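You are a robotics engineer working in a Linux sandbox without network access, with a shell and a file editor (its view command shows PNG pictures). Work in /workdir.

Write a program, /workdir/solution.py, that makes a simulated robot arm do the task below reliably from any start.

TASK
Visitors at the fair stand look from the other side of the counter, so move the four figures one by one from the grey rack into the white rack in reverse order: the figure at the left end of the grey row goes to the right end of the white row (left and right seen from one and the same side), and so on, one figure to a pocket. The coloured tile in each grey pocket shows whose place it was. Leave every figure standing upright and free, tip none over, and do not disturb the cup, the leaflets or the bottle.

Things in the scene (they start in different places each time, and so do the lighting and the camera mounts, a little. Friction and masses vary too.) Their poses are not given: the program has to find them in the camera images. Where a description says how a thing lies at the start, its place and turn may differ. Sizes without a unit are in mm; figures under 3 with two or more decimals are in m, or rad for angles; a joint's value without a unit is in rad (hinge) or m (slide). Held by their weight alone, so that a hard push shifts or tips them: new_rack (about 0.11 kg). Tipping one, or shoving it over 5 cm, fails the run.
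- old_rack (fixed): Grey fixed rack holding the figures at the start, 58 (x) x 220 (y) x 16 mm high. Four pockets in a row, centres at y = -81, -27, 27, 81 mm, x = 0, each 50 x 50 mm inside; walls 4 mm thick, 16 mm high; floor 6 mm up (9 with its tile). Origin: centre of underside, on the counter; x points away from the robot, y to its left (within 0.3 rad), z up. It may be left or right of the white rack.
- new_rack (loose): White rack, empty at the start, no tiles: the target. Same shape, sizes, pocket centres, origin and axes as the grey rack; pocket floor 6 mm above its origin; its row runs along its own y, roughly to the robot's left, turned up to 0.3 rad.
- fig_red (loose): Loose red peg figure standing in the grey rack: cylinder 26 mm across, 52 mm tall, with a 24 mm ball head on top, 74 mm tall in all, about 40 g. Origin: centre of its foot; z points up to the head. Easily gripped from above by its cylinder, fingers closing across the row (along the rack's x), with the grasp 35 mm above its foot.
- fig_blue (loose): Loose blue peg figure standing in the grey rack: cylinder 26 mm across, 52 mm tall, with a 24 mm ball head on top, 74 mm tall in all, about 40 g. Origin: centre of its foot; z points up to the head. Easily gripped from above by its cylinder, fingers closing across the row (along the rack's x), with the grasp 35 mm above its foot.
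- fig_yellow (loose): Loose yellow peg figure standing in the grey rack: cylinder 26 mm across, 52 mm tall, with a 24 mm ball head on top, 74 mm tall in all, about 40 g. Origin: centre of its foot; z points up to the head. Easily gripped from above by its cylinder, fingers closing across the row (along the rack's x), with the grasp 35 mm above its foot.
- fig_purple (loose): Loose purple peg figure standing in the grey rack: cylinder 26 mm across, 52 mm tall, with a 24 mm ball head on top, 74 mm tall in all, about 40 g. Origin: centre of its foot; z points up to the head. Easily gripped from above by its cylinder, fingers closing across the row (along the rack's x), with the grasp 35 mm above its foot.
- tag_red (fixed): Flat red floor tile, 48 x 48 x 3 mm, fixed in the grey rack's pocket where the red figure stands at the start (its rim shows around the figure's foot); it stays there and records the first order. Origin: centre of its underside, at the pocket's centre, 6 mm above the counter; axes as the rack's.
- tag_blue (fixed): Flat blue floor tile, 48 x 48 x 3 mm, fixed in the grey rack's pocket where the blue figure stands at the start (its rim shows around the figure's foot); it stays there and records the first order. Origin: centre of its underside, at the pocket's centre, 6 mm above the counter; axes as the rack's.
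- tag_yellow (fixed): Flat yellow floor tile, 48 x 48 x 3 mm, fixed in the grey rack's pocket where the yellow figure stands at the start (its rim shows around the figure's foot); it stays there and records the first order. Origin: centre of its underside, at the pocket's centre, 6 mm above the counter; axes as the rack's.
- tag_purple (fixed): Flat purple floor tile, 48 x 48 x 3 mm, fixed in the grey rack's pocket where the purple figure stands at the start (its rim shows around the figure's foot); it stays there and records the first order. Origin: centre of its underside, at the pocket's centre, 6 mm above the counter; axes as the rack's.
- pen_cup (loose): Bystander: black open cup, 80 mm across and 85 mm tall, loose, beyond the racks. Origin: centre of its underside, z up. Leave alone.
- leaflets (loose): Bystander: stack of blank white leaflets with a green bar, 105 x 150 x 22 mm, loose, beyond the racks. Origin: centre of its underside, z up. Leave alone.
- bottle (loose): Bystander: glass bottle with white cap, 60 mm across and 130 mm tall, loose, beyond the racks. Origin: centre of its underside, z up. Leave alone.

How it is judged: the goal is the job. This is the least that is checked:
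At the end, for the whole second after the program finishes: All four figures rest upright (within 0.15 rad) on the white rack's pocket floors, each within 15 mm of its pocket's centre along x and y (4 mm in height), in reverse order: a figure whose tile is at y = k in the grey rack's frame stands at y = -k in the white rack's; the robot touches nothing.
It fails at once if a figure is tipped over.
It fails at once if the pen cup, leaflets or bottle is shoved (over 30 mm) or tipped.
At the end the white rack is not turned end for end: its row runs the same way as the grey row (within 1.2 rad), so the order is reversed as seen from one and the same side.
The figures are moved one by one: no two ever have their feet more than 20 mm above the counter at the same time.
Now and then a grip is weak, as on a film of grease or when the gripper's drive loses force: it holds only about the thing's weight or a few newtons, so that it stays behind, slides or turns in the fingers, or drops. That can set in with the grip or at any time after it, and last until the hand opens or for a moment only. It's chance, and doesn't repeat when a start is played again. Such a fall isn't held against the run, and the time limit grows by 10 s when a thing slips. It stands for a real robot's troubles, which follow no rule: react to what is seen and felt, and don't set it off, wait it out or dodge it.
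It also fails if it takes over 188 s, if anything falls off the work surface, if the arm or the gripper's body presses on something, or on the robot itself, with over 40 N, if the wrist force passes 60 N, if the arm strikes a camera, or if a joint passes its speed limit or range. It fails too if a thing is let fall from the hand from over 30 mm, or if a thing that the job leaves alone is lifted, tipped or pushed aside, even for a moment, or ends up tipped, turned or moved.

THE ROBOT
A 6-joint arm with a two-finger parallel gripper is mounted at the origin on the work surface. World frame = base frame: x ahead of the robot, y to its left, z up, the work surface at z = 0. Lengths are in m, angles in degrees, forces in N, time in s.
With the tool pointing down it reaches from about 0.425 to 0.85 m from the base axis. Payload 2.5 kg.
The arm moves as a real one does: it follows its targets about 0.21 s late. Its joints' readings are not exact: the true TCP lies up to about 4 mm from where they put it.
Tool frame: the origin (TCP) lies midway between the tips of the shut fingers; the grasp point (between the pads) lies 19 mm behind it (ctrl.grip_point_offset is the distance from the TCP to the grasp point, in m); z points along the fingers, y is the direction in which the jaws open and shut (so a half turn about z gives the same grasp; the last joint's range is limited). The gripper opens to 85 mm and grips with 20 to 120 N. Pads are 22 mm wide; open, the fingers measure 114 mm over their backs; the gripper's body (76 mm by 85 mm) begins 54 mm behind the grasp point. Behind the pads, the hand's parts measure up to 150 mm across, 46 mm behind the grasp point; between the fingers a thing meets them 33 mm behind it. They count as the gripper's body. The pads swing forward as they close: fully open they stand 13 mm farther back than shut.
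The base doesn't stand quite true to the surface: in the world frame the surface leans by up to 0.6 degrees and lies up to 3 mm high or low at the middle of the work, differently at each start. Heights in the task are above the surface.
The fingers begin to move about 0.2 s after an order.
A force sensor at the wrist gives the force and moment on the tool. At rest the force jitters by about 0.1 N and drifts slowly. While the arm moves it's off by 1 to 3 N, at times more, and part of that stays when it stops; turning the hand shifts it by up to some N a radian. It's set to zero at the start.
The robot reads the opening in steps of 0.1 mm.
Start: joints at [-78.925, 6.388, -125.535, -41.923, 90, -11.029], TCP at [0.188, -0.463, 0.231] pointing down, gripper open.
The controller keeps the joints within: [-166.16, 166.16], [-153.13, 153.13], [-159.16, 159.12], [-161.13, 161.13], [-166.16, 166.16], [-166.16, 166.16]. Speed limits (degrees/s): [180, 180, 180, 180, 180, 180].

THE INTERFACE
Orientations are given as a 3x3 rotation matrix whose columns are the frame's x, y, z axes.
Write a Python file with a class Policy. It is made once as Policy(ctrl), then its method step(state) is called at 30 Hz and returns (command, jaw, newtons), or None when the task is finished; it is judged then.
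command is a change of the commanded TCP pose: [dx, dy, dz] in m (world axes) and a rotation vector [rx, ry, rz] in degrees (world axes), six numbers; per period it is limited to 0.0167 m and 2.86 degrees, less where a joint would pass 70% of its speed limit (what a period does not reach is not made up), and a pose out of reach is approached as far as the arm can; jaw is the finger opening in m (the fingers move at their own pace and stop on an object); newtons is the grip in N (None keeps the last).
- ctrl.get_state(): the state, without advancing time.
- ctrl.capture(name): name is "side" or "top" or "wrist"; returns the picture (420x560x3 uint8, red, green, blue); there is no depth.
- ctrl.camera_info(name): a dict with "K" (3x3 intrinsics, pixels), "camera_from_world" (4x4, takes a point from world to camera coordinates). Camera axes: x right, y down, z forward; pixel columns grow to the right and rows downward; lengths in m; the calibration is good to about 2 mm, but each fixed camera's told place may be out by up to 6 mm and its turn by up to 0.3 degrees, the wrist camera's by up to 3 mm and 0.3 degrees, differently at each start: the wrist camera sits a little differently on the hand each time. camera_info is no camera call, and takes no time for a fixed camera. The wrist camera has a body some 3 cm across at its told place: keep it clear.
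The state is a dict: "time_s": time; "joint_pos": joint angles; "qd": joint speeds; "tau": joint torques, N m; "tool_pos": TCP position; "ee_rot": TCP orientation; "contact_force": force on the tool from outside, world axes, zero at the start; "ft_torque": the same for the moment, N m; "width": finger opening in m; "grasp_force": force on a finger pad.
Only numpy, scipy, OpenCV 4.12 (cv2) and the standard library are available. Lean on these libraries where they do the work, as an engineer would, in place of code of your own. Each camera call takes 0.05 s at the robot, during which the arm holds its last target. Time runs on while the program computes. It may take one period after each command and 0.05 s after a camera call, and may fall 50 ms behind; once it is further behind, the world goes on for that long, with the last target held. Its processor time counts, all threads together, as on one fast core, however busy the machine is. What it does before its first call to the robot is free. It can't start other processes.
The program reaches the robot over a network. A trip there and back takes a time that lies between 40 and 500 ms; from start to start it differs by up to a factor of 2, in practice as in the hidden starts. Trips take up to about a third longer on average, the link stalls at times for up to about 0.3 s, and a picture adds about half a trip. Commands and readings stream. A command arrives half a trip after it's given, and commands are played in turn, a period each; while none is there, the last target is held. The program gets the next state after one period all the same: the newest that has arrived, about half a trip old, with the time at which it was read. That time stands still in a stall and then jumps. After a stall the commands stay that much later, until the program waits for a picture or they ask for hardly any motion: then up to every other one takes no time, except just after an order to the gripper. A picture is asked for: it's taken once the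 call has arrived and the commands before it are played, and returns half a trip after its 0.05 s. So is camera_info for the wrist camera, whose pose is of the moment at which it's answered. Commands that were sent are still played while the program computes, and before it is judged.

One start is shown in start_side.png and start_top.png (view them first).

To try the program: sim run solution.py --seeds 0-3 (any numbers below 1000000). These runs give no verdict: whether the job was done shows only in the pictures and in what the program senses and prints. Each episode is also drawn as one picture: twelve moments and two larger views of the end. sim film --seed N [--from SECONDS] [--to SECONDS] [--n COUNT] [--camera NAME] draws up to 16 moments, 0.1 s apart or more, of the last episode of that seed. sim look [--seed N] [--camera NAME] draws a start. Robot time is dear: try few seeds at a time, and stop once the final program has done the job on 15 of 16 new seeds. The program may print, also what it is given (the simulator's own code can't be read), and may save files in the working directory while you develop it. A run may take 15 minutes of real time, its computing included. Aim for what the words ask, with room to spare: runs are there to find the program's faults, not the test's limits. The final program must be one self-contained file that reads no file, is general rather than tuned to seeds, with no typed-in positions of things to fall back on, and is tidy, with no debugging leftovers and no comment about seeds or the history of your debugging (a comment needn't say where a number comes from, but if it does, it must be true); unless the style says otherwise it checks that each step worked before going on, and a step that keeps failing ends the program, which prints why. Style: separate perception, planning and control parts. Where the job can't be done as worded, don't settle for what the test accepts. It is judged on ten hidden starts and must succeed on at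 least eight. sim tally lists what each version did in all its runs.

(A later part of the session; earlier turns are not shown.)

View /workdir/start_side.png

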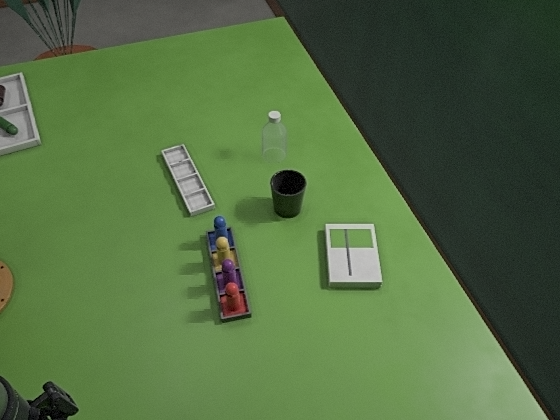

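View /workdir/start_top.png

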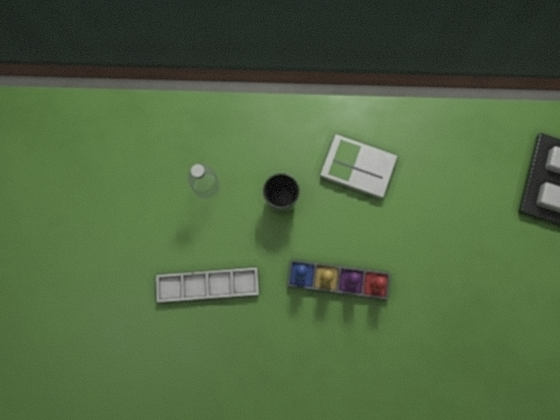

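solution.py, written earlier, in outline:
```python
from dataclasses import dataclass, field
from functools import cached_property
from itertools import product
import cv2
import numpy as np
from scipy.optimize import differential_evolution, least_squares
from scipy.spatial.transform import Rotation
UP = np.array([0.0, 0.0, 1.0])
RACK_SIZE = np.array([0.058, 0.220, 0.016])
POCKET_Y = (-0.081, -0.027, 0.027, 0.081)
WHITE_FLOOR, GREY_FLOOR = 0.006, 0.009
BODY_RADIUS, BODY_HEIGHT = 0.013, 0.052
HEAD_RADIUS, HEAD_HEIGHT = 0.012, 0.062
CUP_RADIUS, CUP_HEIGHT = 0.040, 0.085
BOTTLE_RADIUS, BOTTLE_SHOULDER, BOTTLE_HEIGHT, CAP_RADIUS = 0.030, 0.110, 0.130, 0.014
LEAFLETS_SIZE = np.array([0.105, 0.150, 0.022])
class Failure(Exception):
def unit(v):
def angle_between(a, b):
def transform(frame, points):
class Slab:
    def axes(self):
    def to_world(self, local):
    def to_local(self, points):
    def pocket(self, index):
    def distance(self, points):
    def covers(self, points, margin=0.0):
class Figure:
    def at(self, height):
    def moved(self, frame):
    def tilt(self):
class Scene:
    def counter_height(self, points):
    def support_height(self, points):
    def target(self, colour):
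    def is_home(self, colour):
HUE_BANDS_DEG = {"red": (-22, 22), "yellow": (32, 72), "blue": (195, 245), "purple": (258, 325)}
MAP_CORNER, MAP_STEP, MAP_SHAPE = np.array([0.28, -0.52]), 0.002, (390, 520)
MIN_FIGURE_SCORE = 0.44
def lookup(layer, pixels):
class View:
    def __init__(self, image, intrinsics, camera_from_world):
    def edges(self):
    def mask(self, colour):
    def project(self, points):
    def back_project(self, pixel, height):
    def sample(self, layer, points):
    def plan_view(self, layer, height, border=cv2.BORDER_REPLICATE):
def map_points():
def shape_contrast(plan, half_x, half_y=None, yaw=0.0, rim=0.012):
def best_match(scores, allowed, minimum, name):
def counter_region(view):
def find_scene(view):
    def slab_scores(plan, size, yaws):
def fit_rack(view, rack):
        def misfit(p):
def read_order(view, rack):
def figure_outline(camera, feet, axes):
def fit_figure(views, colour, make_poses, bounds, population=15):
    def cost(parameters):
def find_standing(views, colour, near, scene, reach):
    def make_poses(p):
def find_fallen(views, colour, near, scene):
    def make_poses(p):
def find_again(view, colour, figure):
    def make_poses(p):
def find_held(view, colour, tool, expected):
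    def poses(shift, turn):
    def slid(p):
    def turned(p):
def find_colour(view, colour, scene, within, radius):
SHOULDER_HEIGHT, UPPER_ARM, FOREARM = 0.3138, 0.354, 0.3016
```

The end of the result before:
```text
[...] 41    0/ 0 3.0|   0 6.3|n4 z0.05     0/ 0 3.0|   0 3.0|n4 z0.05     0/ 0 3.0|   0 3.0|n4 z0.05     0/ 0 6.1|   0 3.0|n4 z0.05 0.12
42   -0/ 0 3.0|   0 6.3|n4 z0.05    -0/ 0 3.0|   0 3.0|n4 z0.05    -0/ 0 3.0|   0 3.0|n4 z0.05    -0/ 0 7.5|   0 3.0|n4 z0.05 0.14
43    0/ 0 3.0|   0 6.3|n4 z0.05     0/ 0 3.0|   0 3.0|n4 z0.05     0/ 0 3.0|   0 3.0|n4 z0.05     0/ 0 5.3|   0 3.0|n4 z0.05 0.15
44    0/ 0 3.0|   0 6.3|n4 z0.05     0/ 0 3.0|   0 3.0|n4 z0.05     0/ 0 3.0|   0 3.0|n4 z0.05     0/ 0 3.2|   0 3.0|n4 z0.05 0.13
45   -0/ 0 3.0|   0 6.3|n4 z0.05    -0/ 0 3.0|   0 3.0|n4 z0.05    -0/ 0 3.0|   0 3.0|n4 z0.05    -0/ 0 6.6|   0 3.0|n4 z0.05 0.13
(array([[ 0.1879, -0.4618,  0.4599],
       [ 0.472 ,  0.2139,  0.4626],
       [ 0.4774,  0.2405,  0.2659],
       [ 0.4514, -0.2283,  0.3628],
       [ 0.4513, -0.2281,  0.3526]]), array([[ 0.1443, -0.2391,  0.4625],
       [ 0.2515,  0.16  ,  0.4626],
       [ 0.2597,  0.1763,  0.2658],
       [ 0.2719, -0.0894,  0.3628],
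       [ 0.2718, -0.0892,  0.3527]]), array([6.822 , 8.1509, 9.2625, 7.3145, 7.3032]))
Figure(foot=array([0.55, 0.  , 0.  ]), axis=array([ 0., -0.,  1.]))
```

```bash
cd /workdir; mkdir -p dev/logs; cat > dev/logtail.py <<'E'

import pickle, os, time as _t
np.set_printoptions(precision=4, suppress=True, linewidth=160)
_L=dict(views=[],states=[],fits=[])
_vi=View.__init__
def _init(self,image,K,T):
    _vi(self,image,K,T); self.idx=len(_L['views']); _L['views'].append((image,K,T))
View.__init__=_init
_ff=fit_figure
def fit_figure(views,colour,mp,b,**k):
    f,s=_ff(views,colour,mp,b,**k); _L['fits'].append((_L['states'][-1][0]['time_s'],[v.idx for v in views],colour,mp.__qualname__.split('.')[0]+'.'+mp.__name__,f.foot,f.axis,s)); return f,s
_st=Policy.step
def _step(self,state):
    _L['states'].append((dict(state),self.arm.pose.copy(),self.arm.jaw))
    try: r=_st(self,state)
    except Exception:
        import traceback; print(traceback.format_exc()); r=None
    if r is None:
        sc=self.scene
        if sc and sc.homes:
            print('racks',sc.grey.origin,round(sc.grey.yaw,2),sc.white.origin,round(sc.white.yaw,2))
            print({c:((f.foot-sc.target(c))@sc.white.axes*1000).round(1).tolist() for c,f in sc.figures.items()})
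        _L['scene']=repr(sc)
        n='/workdir/dev/logs/%d.pkl'%(abs(hash(_L['views'][0][0].tobytes()))%10**6); print(n); pickle.dump(_L,open(n,'wb'))
    return r
Policy.step=_step
E
cat > dev/show.py <<'E'
import sys;sys.path.insert(0,'/workdir')
from solution import *
import pickle
np.set_printoptions(precision=4,suppress=True,linewidth=170)
L=pickle.load(open(f'/workdir/dev/logs/{sys.argv[1]}.pkl','rb'))
a,b=(float(x) for x in sys.argv[2:4]) if len(sys.argv)>2 else (0,999)
I={}
for t,vs,c,n,f,ax,s in L['fits']:
    if not a<=t<=b: continue
    print(round(t,1),vs,c,n,f,ax,round(s,2))
    for k in vs:
        im,K,T=L['views'][k]; v=View(im,K,T)
        if k not in I: I[k]=cv2.putText(im[...,::-1].copy(),f'{k} {t:.1f}',(5,25),0,.9,(255,255,255),2)
        for q in v.project(figure_outline(v.centre,f[None],ax[None])[0][0]): cv2.circle(I[k],tuple(q.round().astype(int).clip(-999,999)),1,(255,255,0) if 'turned' in n else (255,255,255),-1)
im=[I[k] for k in sorted(I)]; w=6 if len(im)>12 else 4
while len(im)%w: im.append(im[0]*0)
m=np.vstack([np.hstack(im[i:i+w]) for i in range(0,len(im),w)]); cv2.imwrite('/workdir/m.png',cv2.resize(m,None,fx=1900/m.shape[1],fy=1900/m.shape[1],interpolation=cv2.INTER_AREA))
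E
cat solution.py dev/logtail.py > dev/logged.py; time sim run dev/logged.py --seeds 16,26
```

```text
seed 16: ran (64.23 s, 5.21 s of it while the program computed)
  peaks (forces smoothed over 0.04 s; joint_speed as a share of its limit): {'wrist_N': 10.82, 'joint_speed': 0.53}
  printed:
       7.9 s  grey row, right to left: yellow, purple, blue, red
      25.2 s  the yellow figure stands in its pocket
      36.0 s  the purple figure is slipping; setting it down
      61.5 s  giving up: cannot find the purple figure
    racks [0.5114 0.2233 0.0012] -0.09 [ 0.4068 -0.2576  0.0052] 0.21
    {'red': [230.7, 604.3, -1.0], 'yellow': [-0.1, -1.7, 0.0], 'blue': [209.0, 504.6, -1.0]}
    /workdir/dev/logs/195985.pkl
seed 26: ran (86.52 s, 2.11 s of it while the program computed)
  peaks (forces smoothed over 0.04 s; joint_speed as a share of its limit): {'wrist_N': 6.54, 'joint_speed': 0.3}
  printed:
       8.3 s  grey row, right to left: blue, red, purple, yellow
      13.9 s  the blue figure is slipping; setting it down
      29.1 s  the blue figure is slipping; setting it down
      44.6 s  the blue figure is slipping; setting it down
      59.7 s  the blue figure is slipping; setting it down
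      75.1 s  the blue figure is slipping; setting it down
      85.0 s  giving up: the blue figure is not in its pocket after 5 tries
    racks [ 0.4305 -0.0733 -0.0019] 0.13 [ 0.6185  0.1493 -0.0032] -0.2
    {'red': [-128.2, -309.7, 4.3], 'yellow': [-165.5, -93.1, 4.3], 'blue': [-59.9, 1.4, -6.3], 'purple': [-147.0, -203.3, 4.3]}
    /workdir/dev/logs/971168.pkl
seed 16 drawn, picture: /workdir/pics/film_4_16.png
seed 26 drawn, picture: /workdir/pics/film_4_26.png
2 run

real	1m21.780s
user	0m0.045s
sys	0m0.007s
```

```bash
cd /workdir; python3 dev/show.py 971168 0 46; cp m.png m2.png; python3 dev/show.py 195985
```

View /workdir/m.png

View /workdir/m2.png

View /workdir/pics/film_4_16.png

```text
7.9 [2] red find_standing.make_poses [ 0.4366 -0.1022  0.0071] [0. 0. 1.] 0.58
7.9 [2] yellow find_standing.make_poses [0.4217 0.0116 0.0071] [0. 0. 1.] 0.6
7.9 [2] blue find_standing.make_poses [ 0.4408 -0.1549  0.0071] [0. 0. 1.] 0.63
7.9 [2] purple find_standing.make_poses [ 0.4286 -0.0471  0.0071] [0. 0. 1.] 0.57
10.1 [3] blue find_again.make_poses [ 0.4411 -0.1543  0.0071] [0. 0. 1.] 0.54
13.6 [4] blue find_held.slid [ 0.4424 -0.1541  0.0233] [0.0004 0.0001 1.    ] 0.51
13.6 [4] blue find_held.turned [ 0.4438 -0.151   0.0174] [-0.002   0.0192  0.9998] 0.59
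20.4 [5] blue find_standing.make_poses [ 0.4425 -0.1543  0.0071] [0. 0. 1.] 0.53
21.5 [6] blue find_again.make_poses [ 0.4421 -0.1543  0.0071] [0. 0. 1.] 0.53
24.9 [7] blue find_held.slid [ 0.4435 -0.1542  0.0227] [ 0.0004 -0.      1.    ] 0.54
24.9 [7] blue find_held.turned [ 0.4447 -0.1514  0.0181] [-0.0011  0.0117  0.9999] 0.58
28.8 [8] blue find_held.slid [0.571  0.2413 0.0216] [0.0003 0.0002 1.    ] 0.42
28.8 [8] blue find_held.turned [0.5697 0.2448 0.0174] [ 0.0086 -0.0124  0.9999] 0.53
35.9 [9] blue find_standing.make_poses [ 0.5708  0.2408 -0.0033] [0. 0. 1.] 0.5
40.6 [11] blue find_again.make_poses [ 0.5718  0.2407 -0.0033] [0. 0. 1.] 0.51
44.3 [12] blue find_held.slid [0.573  0.2409 0.0207] [0.0004 0.0001 1.    ] 0.41
44.3 [12] blue find_held.turned [0.5737 0.2446 0.0159] [ 0.001  -0.0049  1.    ] 0.54
7.4 [2] red find_standing.make_poses [0.5215 0.3027 0.0102] [0. 0. 1.] 0.5
7.4 [2] yellow find_standing.make_poses [0.5017 0.1477 0.0102] [0. 0. 1.] 0.58
7.4 [2] blue find_standing.make_poses [0.51   0.2534 0.0102] [0. 0. 1.] 0.53
7.4 [2] purple find_standing.make_poses [0.5128 0.195  0.0102] [0. 0. 1.] 0.58
9.8 [3] yellow find_again.make_poses [0.5017 0.1489 0.0102] [0. 0. 1.] 0.65
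13.6 [4] yellow find_held.slid [0.5031 0.1489 0.0275] [ 0.0003 -0.0001  1.    ] 0.63
13.6 [4] yellow find_held.turned [0.5032 0.1488 0.0267] [0.0015 0.0124 0.9999] 0.64
17.0 [5] yellow find_held.slid [ 0.4532 -0.1644  0.0313] [-0.0004  0.0003  1.    ] 0.57
17.0 [5] yellow find_held.turned [ 0.4535 -0.1637  0.0295] [-0.0026  0.0107  0.9999] 0.59
18.9 [6] yellow find_held.slid [ 0.3898 -0.1784  0.0311] [-0.0002  0.0003  1.    ] 0.59
18.9 [6] yellow find_held.turned [ 0.3902 -0.178   0.0294] [-0.0031  0.0137  0.9999] 0.61
24.8 [7] yellow find_standing.make_poses [ 0.3899 -0.1801  0.0112] [0. 0. 1.] 0.6
27.7 [8] purple find_again.make_poses [0.5141 0.1979 0.0102] [0. 0. 1.] 0.61
31.4 [9] purple find_held.slid [0.5153 0.1978 0.0274] [0.0002 0.     1.    ] 0.51
31.4 [9] purple find_held.turned [0.5172 0.1996 0.0221] [0.0019 0.0188 0.9998] 0.55
35.6 [10] purple find_held.slid [ 0.4647 -0.2171  0.0313] [ 0. -0.  1.] 0.38
35.6 [10] purple find_held.turned [ 0.4626 -0.1853  0.0221] [ 0.079  -0.3638  0.9281] 0.46
44.0 [11] purple find_standing.make_poses [ 0.4543 -0.1869  0.0046] [0. 0. 1.] 0.25
48.8 [12, 13] purple find_standing.make_poses [ 0.4495 -0.172   0.0045] [0. 0. 1.] 0.18
48.8 [12, 13] purple find_fallen.make_poses [ 0.3964 -0.1998  0.0289] [ 0.7816  0.6138 -0.1106] 0.28
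48.8 [12, 13] purple find_fallen.make_poses [ 0.4616 -0.1957  0.0198] [-0.4205  0.8876 -0.1881] 0.39
48.8 [12, 13] purple find_fallen.make_poses [ 0.4586 -0.1769 -0.0224] [-0.2348  0.171   0.9569] 0.39
48.8 [12, 13] purple find_fallen.make_poses [ 0.4366 -0.133  -0.0177] [ 0.1303 -0.5433  0.8294] 0.43
56.7 [15, 16] purple find_standing.make_poses [ 0.4597 -0.1867  0.0046] [0. 0. 1.] 0.18
56.7 [15, 16] purple find_fallen.make_poses [ 0.3966 -0.1998  0.0294] [ 0.7806  0.6134 -0.1198] 0.28
56.7 [15, 16] purple find_fallen.make_poses [ 0.4598 -0.1773 -0.0221] [-0.2607  0.182   0.9481] 0.41
56.7 [15, 16] purple find_fallen.make_poses [ 0.459  -0.1753 -0.0224] [-0.2481  0.1477  0.9574] 0.41
56.7 [15, 16] purple find_fallen.make_poses [ 0.4379 -0.1352 -0.0185] [ 0.1104 -0.513   0.8513] 0.43
61.1 [17, 18] purple find_standing.make_poses [ 0.4454 -0.1699  0.0045] [0. 0. 1.] 0.17
61.1 [17, 18] purple find_fallen.make_poses [ 0.4032 -0.1276  0.0546] [ 0.6657 -0.5646 -0.488 ] 0.28
61.1 [17, 18] purple find_fallen.make_poses [ 0.4586 -0.176  -0.0224] [-0.2407  0.1638  0.9567] 0.39
61.1 [17, 18] purple find_fallen.make_poses [ 0.4586 -0.1761 -0.0224] [-0.2381  0.1639  0.9573] 0.39
61.1 [17, 18] purple find_fallen.make_poses [ 0.4441 -0.1494 -0.0145] [ 0.1955 -0.6447  0.739 ] 0.4
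```

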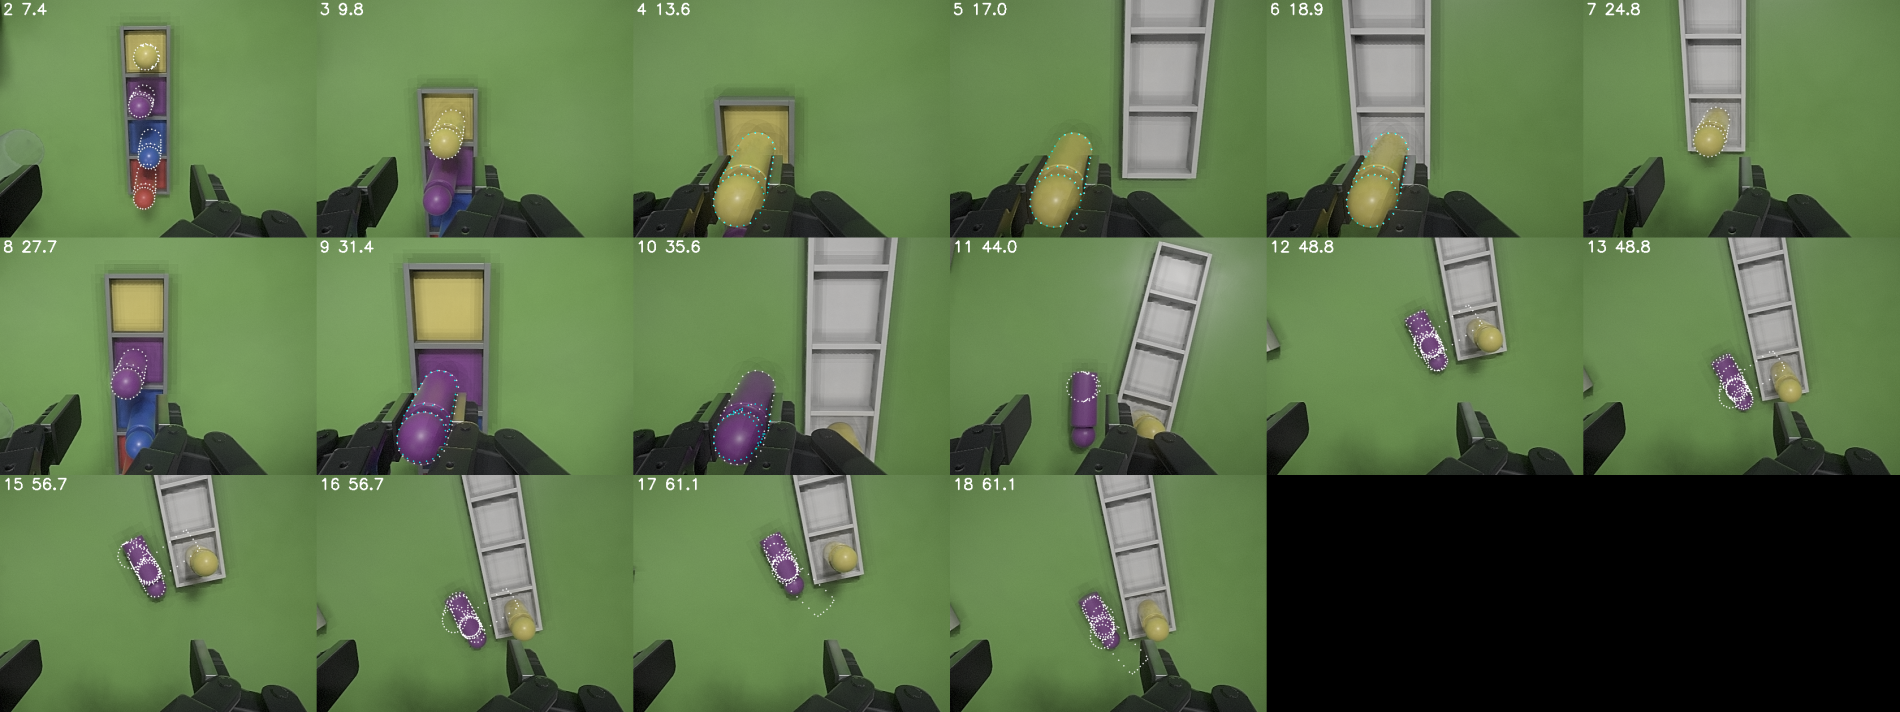

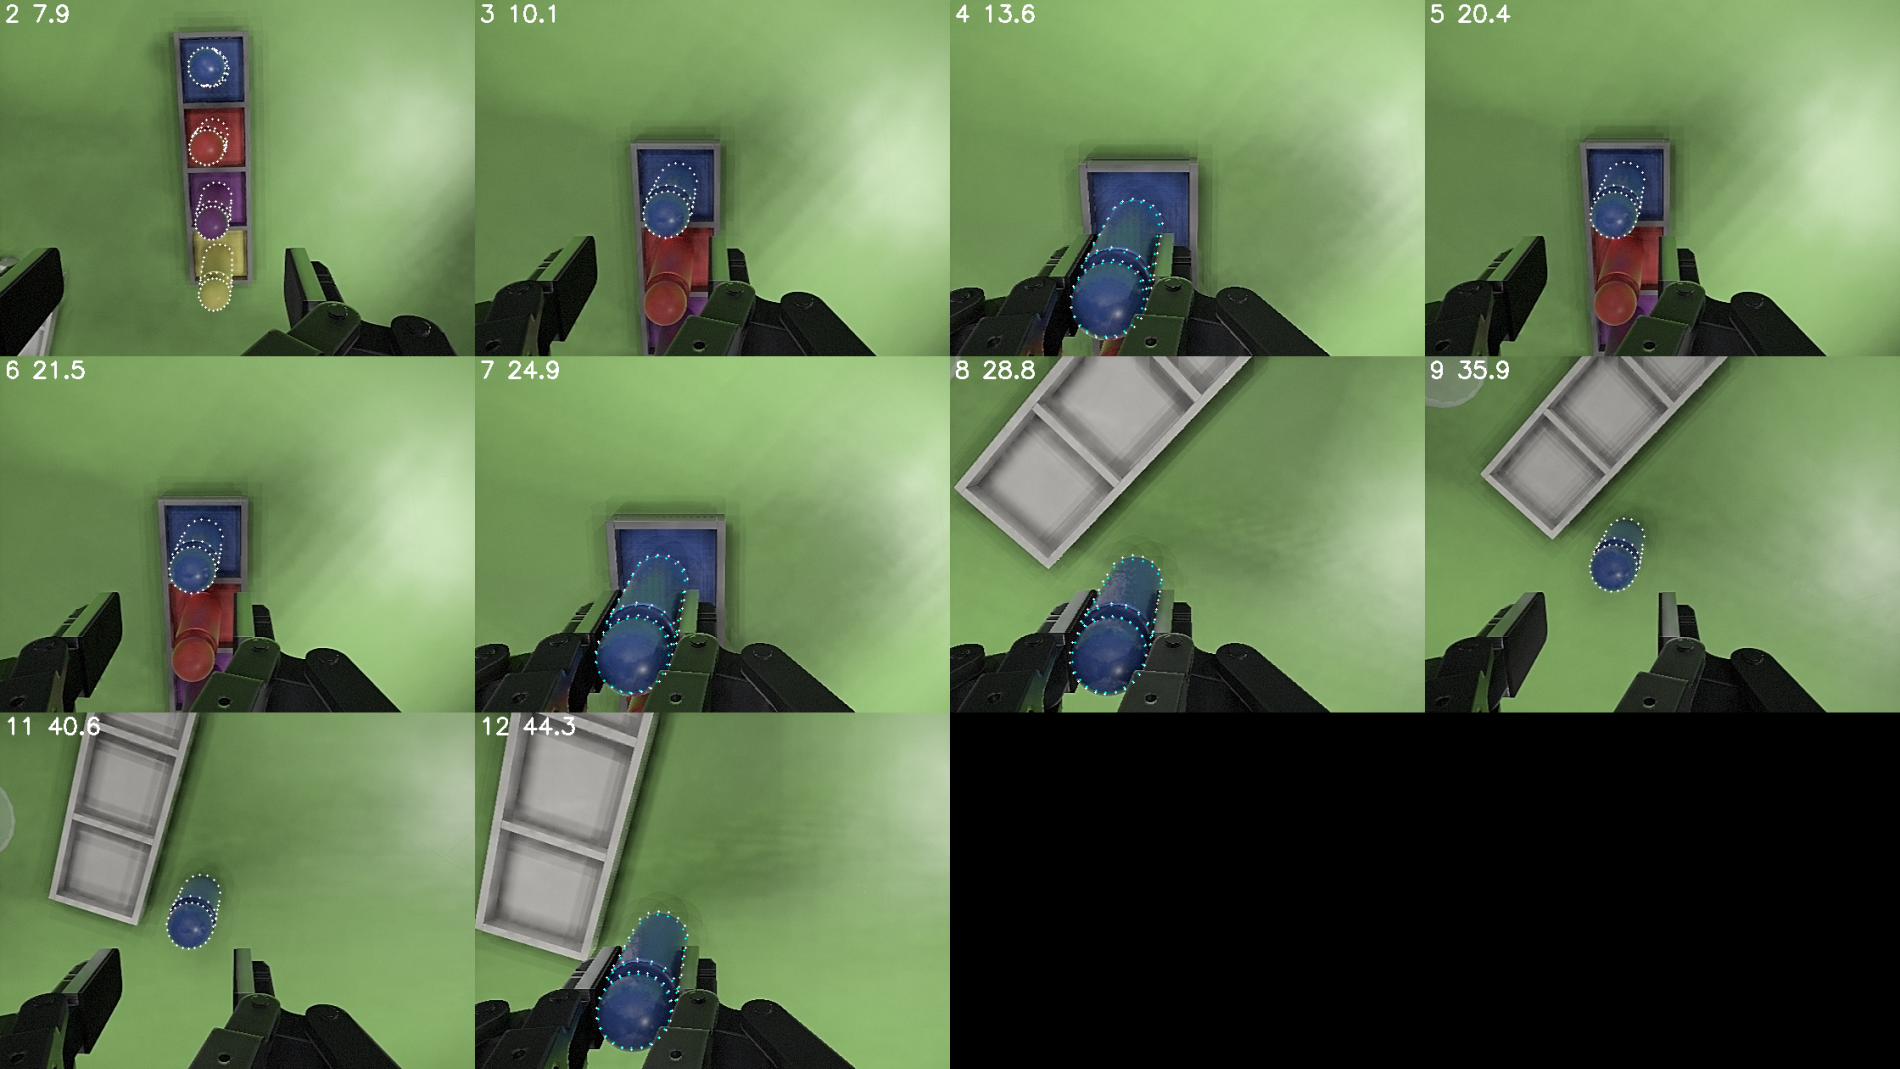

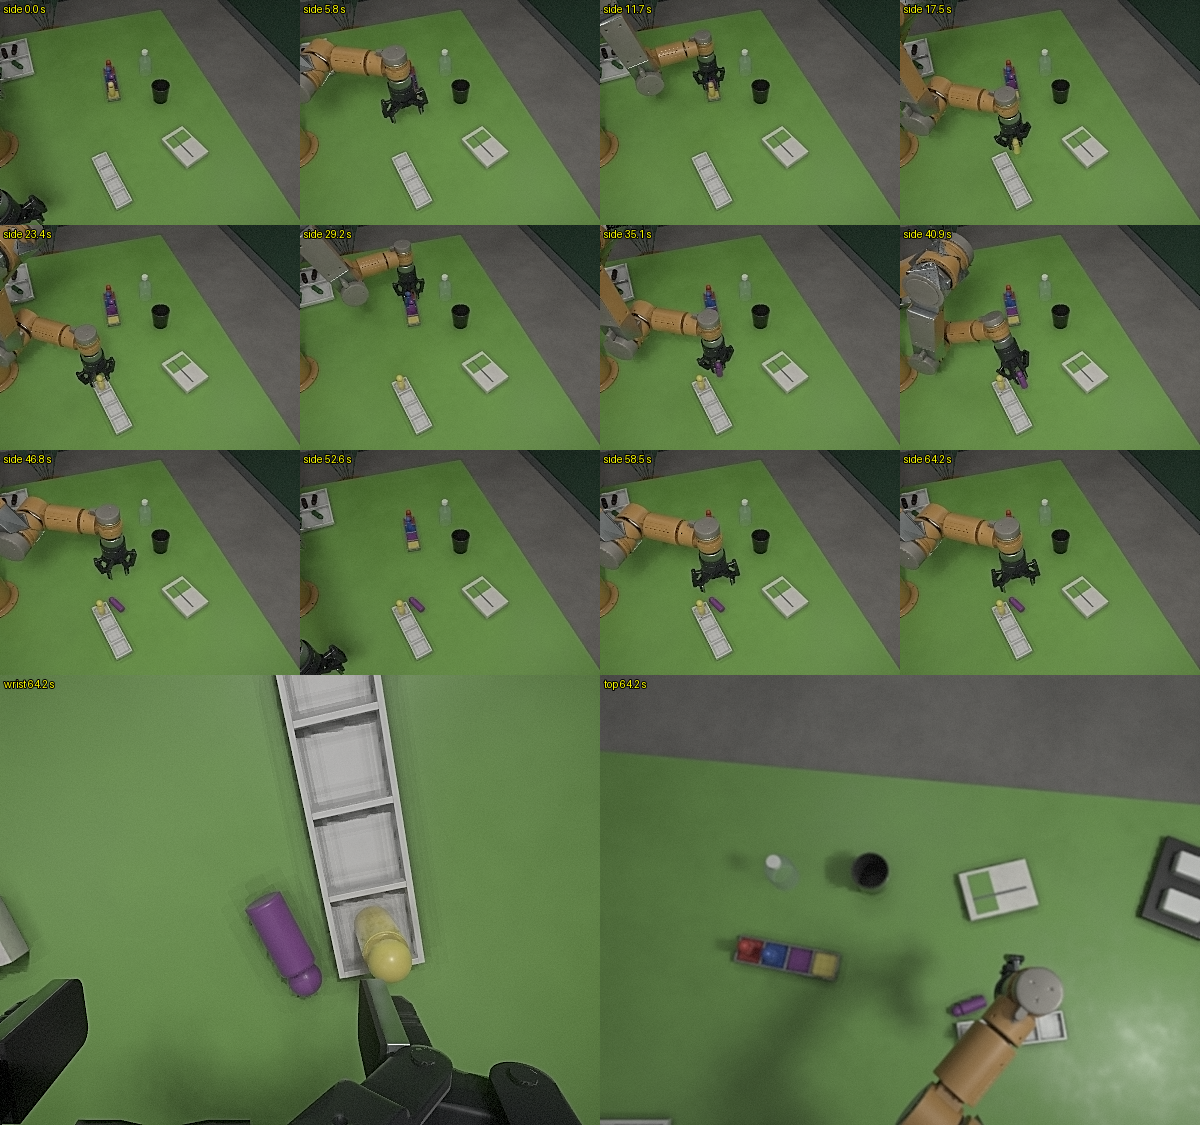

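```bash
cd /workdir; cat > dev/t7.py <<'E'
import sys;sys.path.insert(0,'/workdir')
from solution import *
import pickle
rows=[]
for n,k,c in((195985,10,'purple'),(971168,8,'blue'),(971168,4,'blue'),(195985,5,'yellow')):
    L=pickle.load(open(f'dev/logs/{n}.pkl','rb'));im,K,T=L['views'][k];v=View(im,K,T)
    g=lambda a:cv2.cvtColor((np.clip(a,0,1)*255).astype(np.uint8),cv2.COLOR_GRAY2BGR)
    h=cv2.cvtColor(np.dstack([v.hue/2,np.clip(v.saturation*400,0,255),0*v.hue+255]).astype(np.uint8),cv2.COLOR_HSV2BGR)
    rows.append(cv2.resize(np.hstack([x[215:415,110:290] for x in(im[...,::-1],h,g(v.mask(c)),g(np.linalg.norm(v.edges,axis=2)/2))]),None,fx=2.2,fy=2.2))
cv2.imwrite('m.png',np.vstack(rows))
E
python3 dev/t7.py
```

View /workdir/m.png

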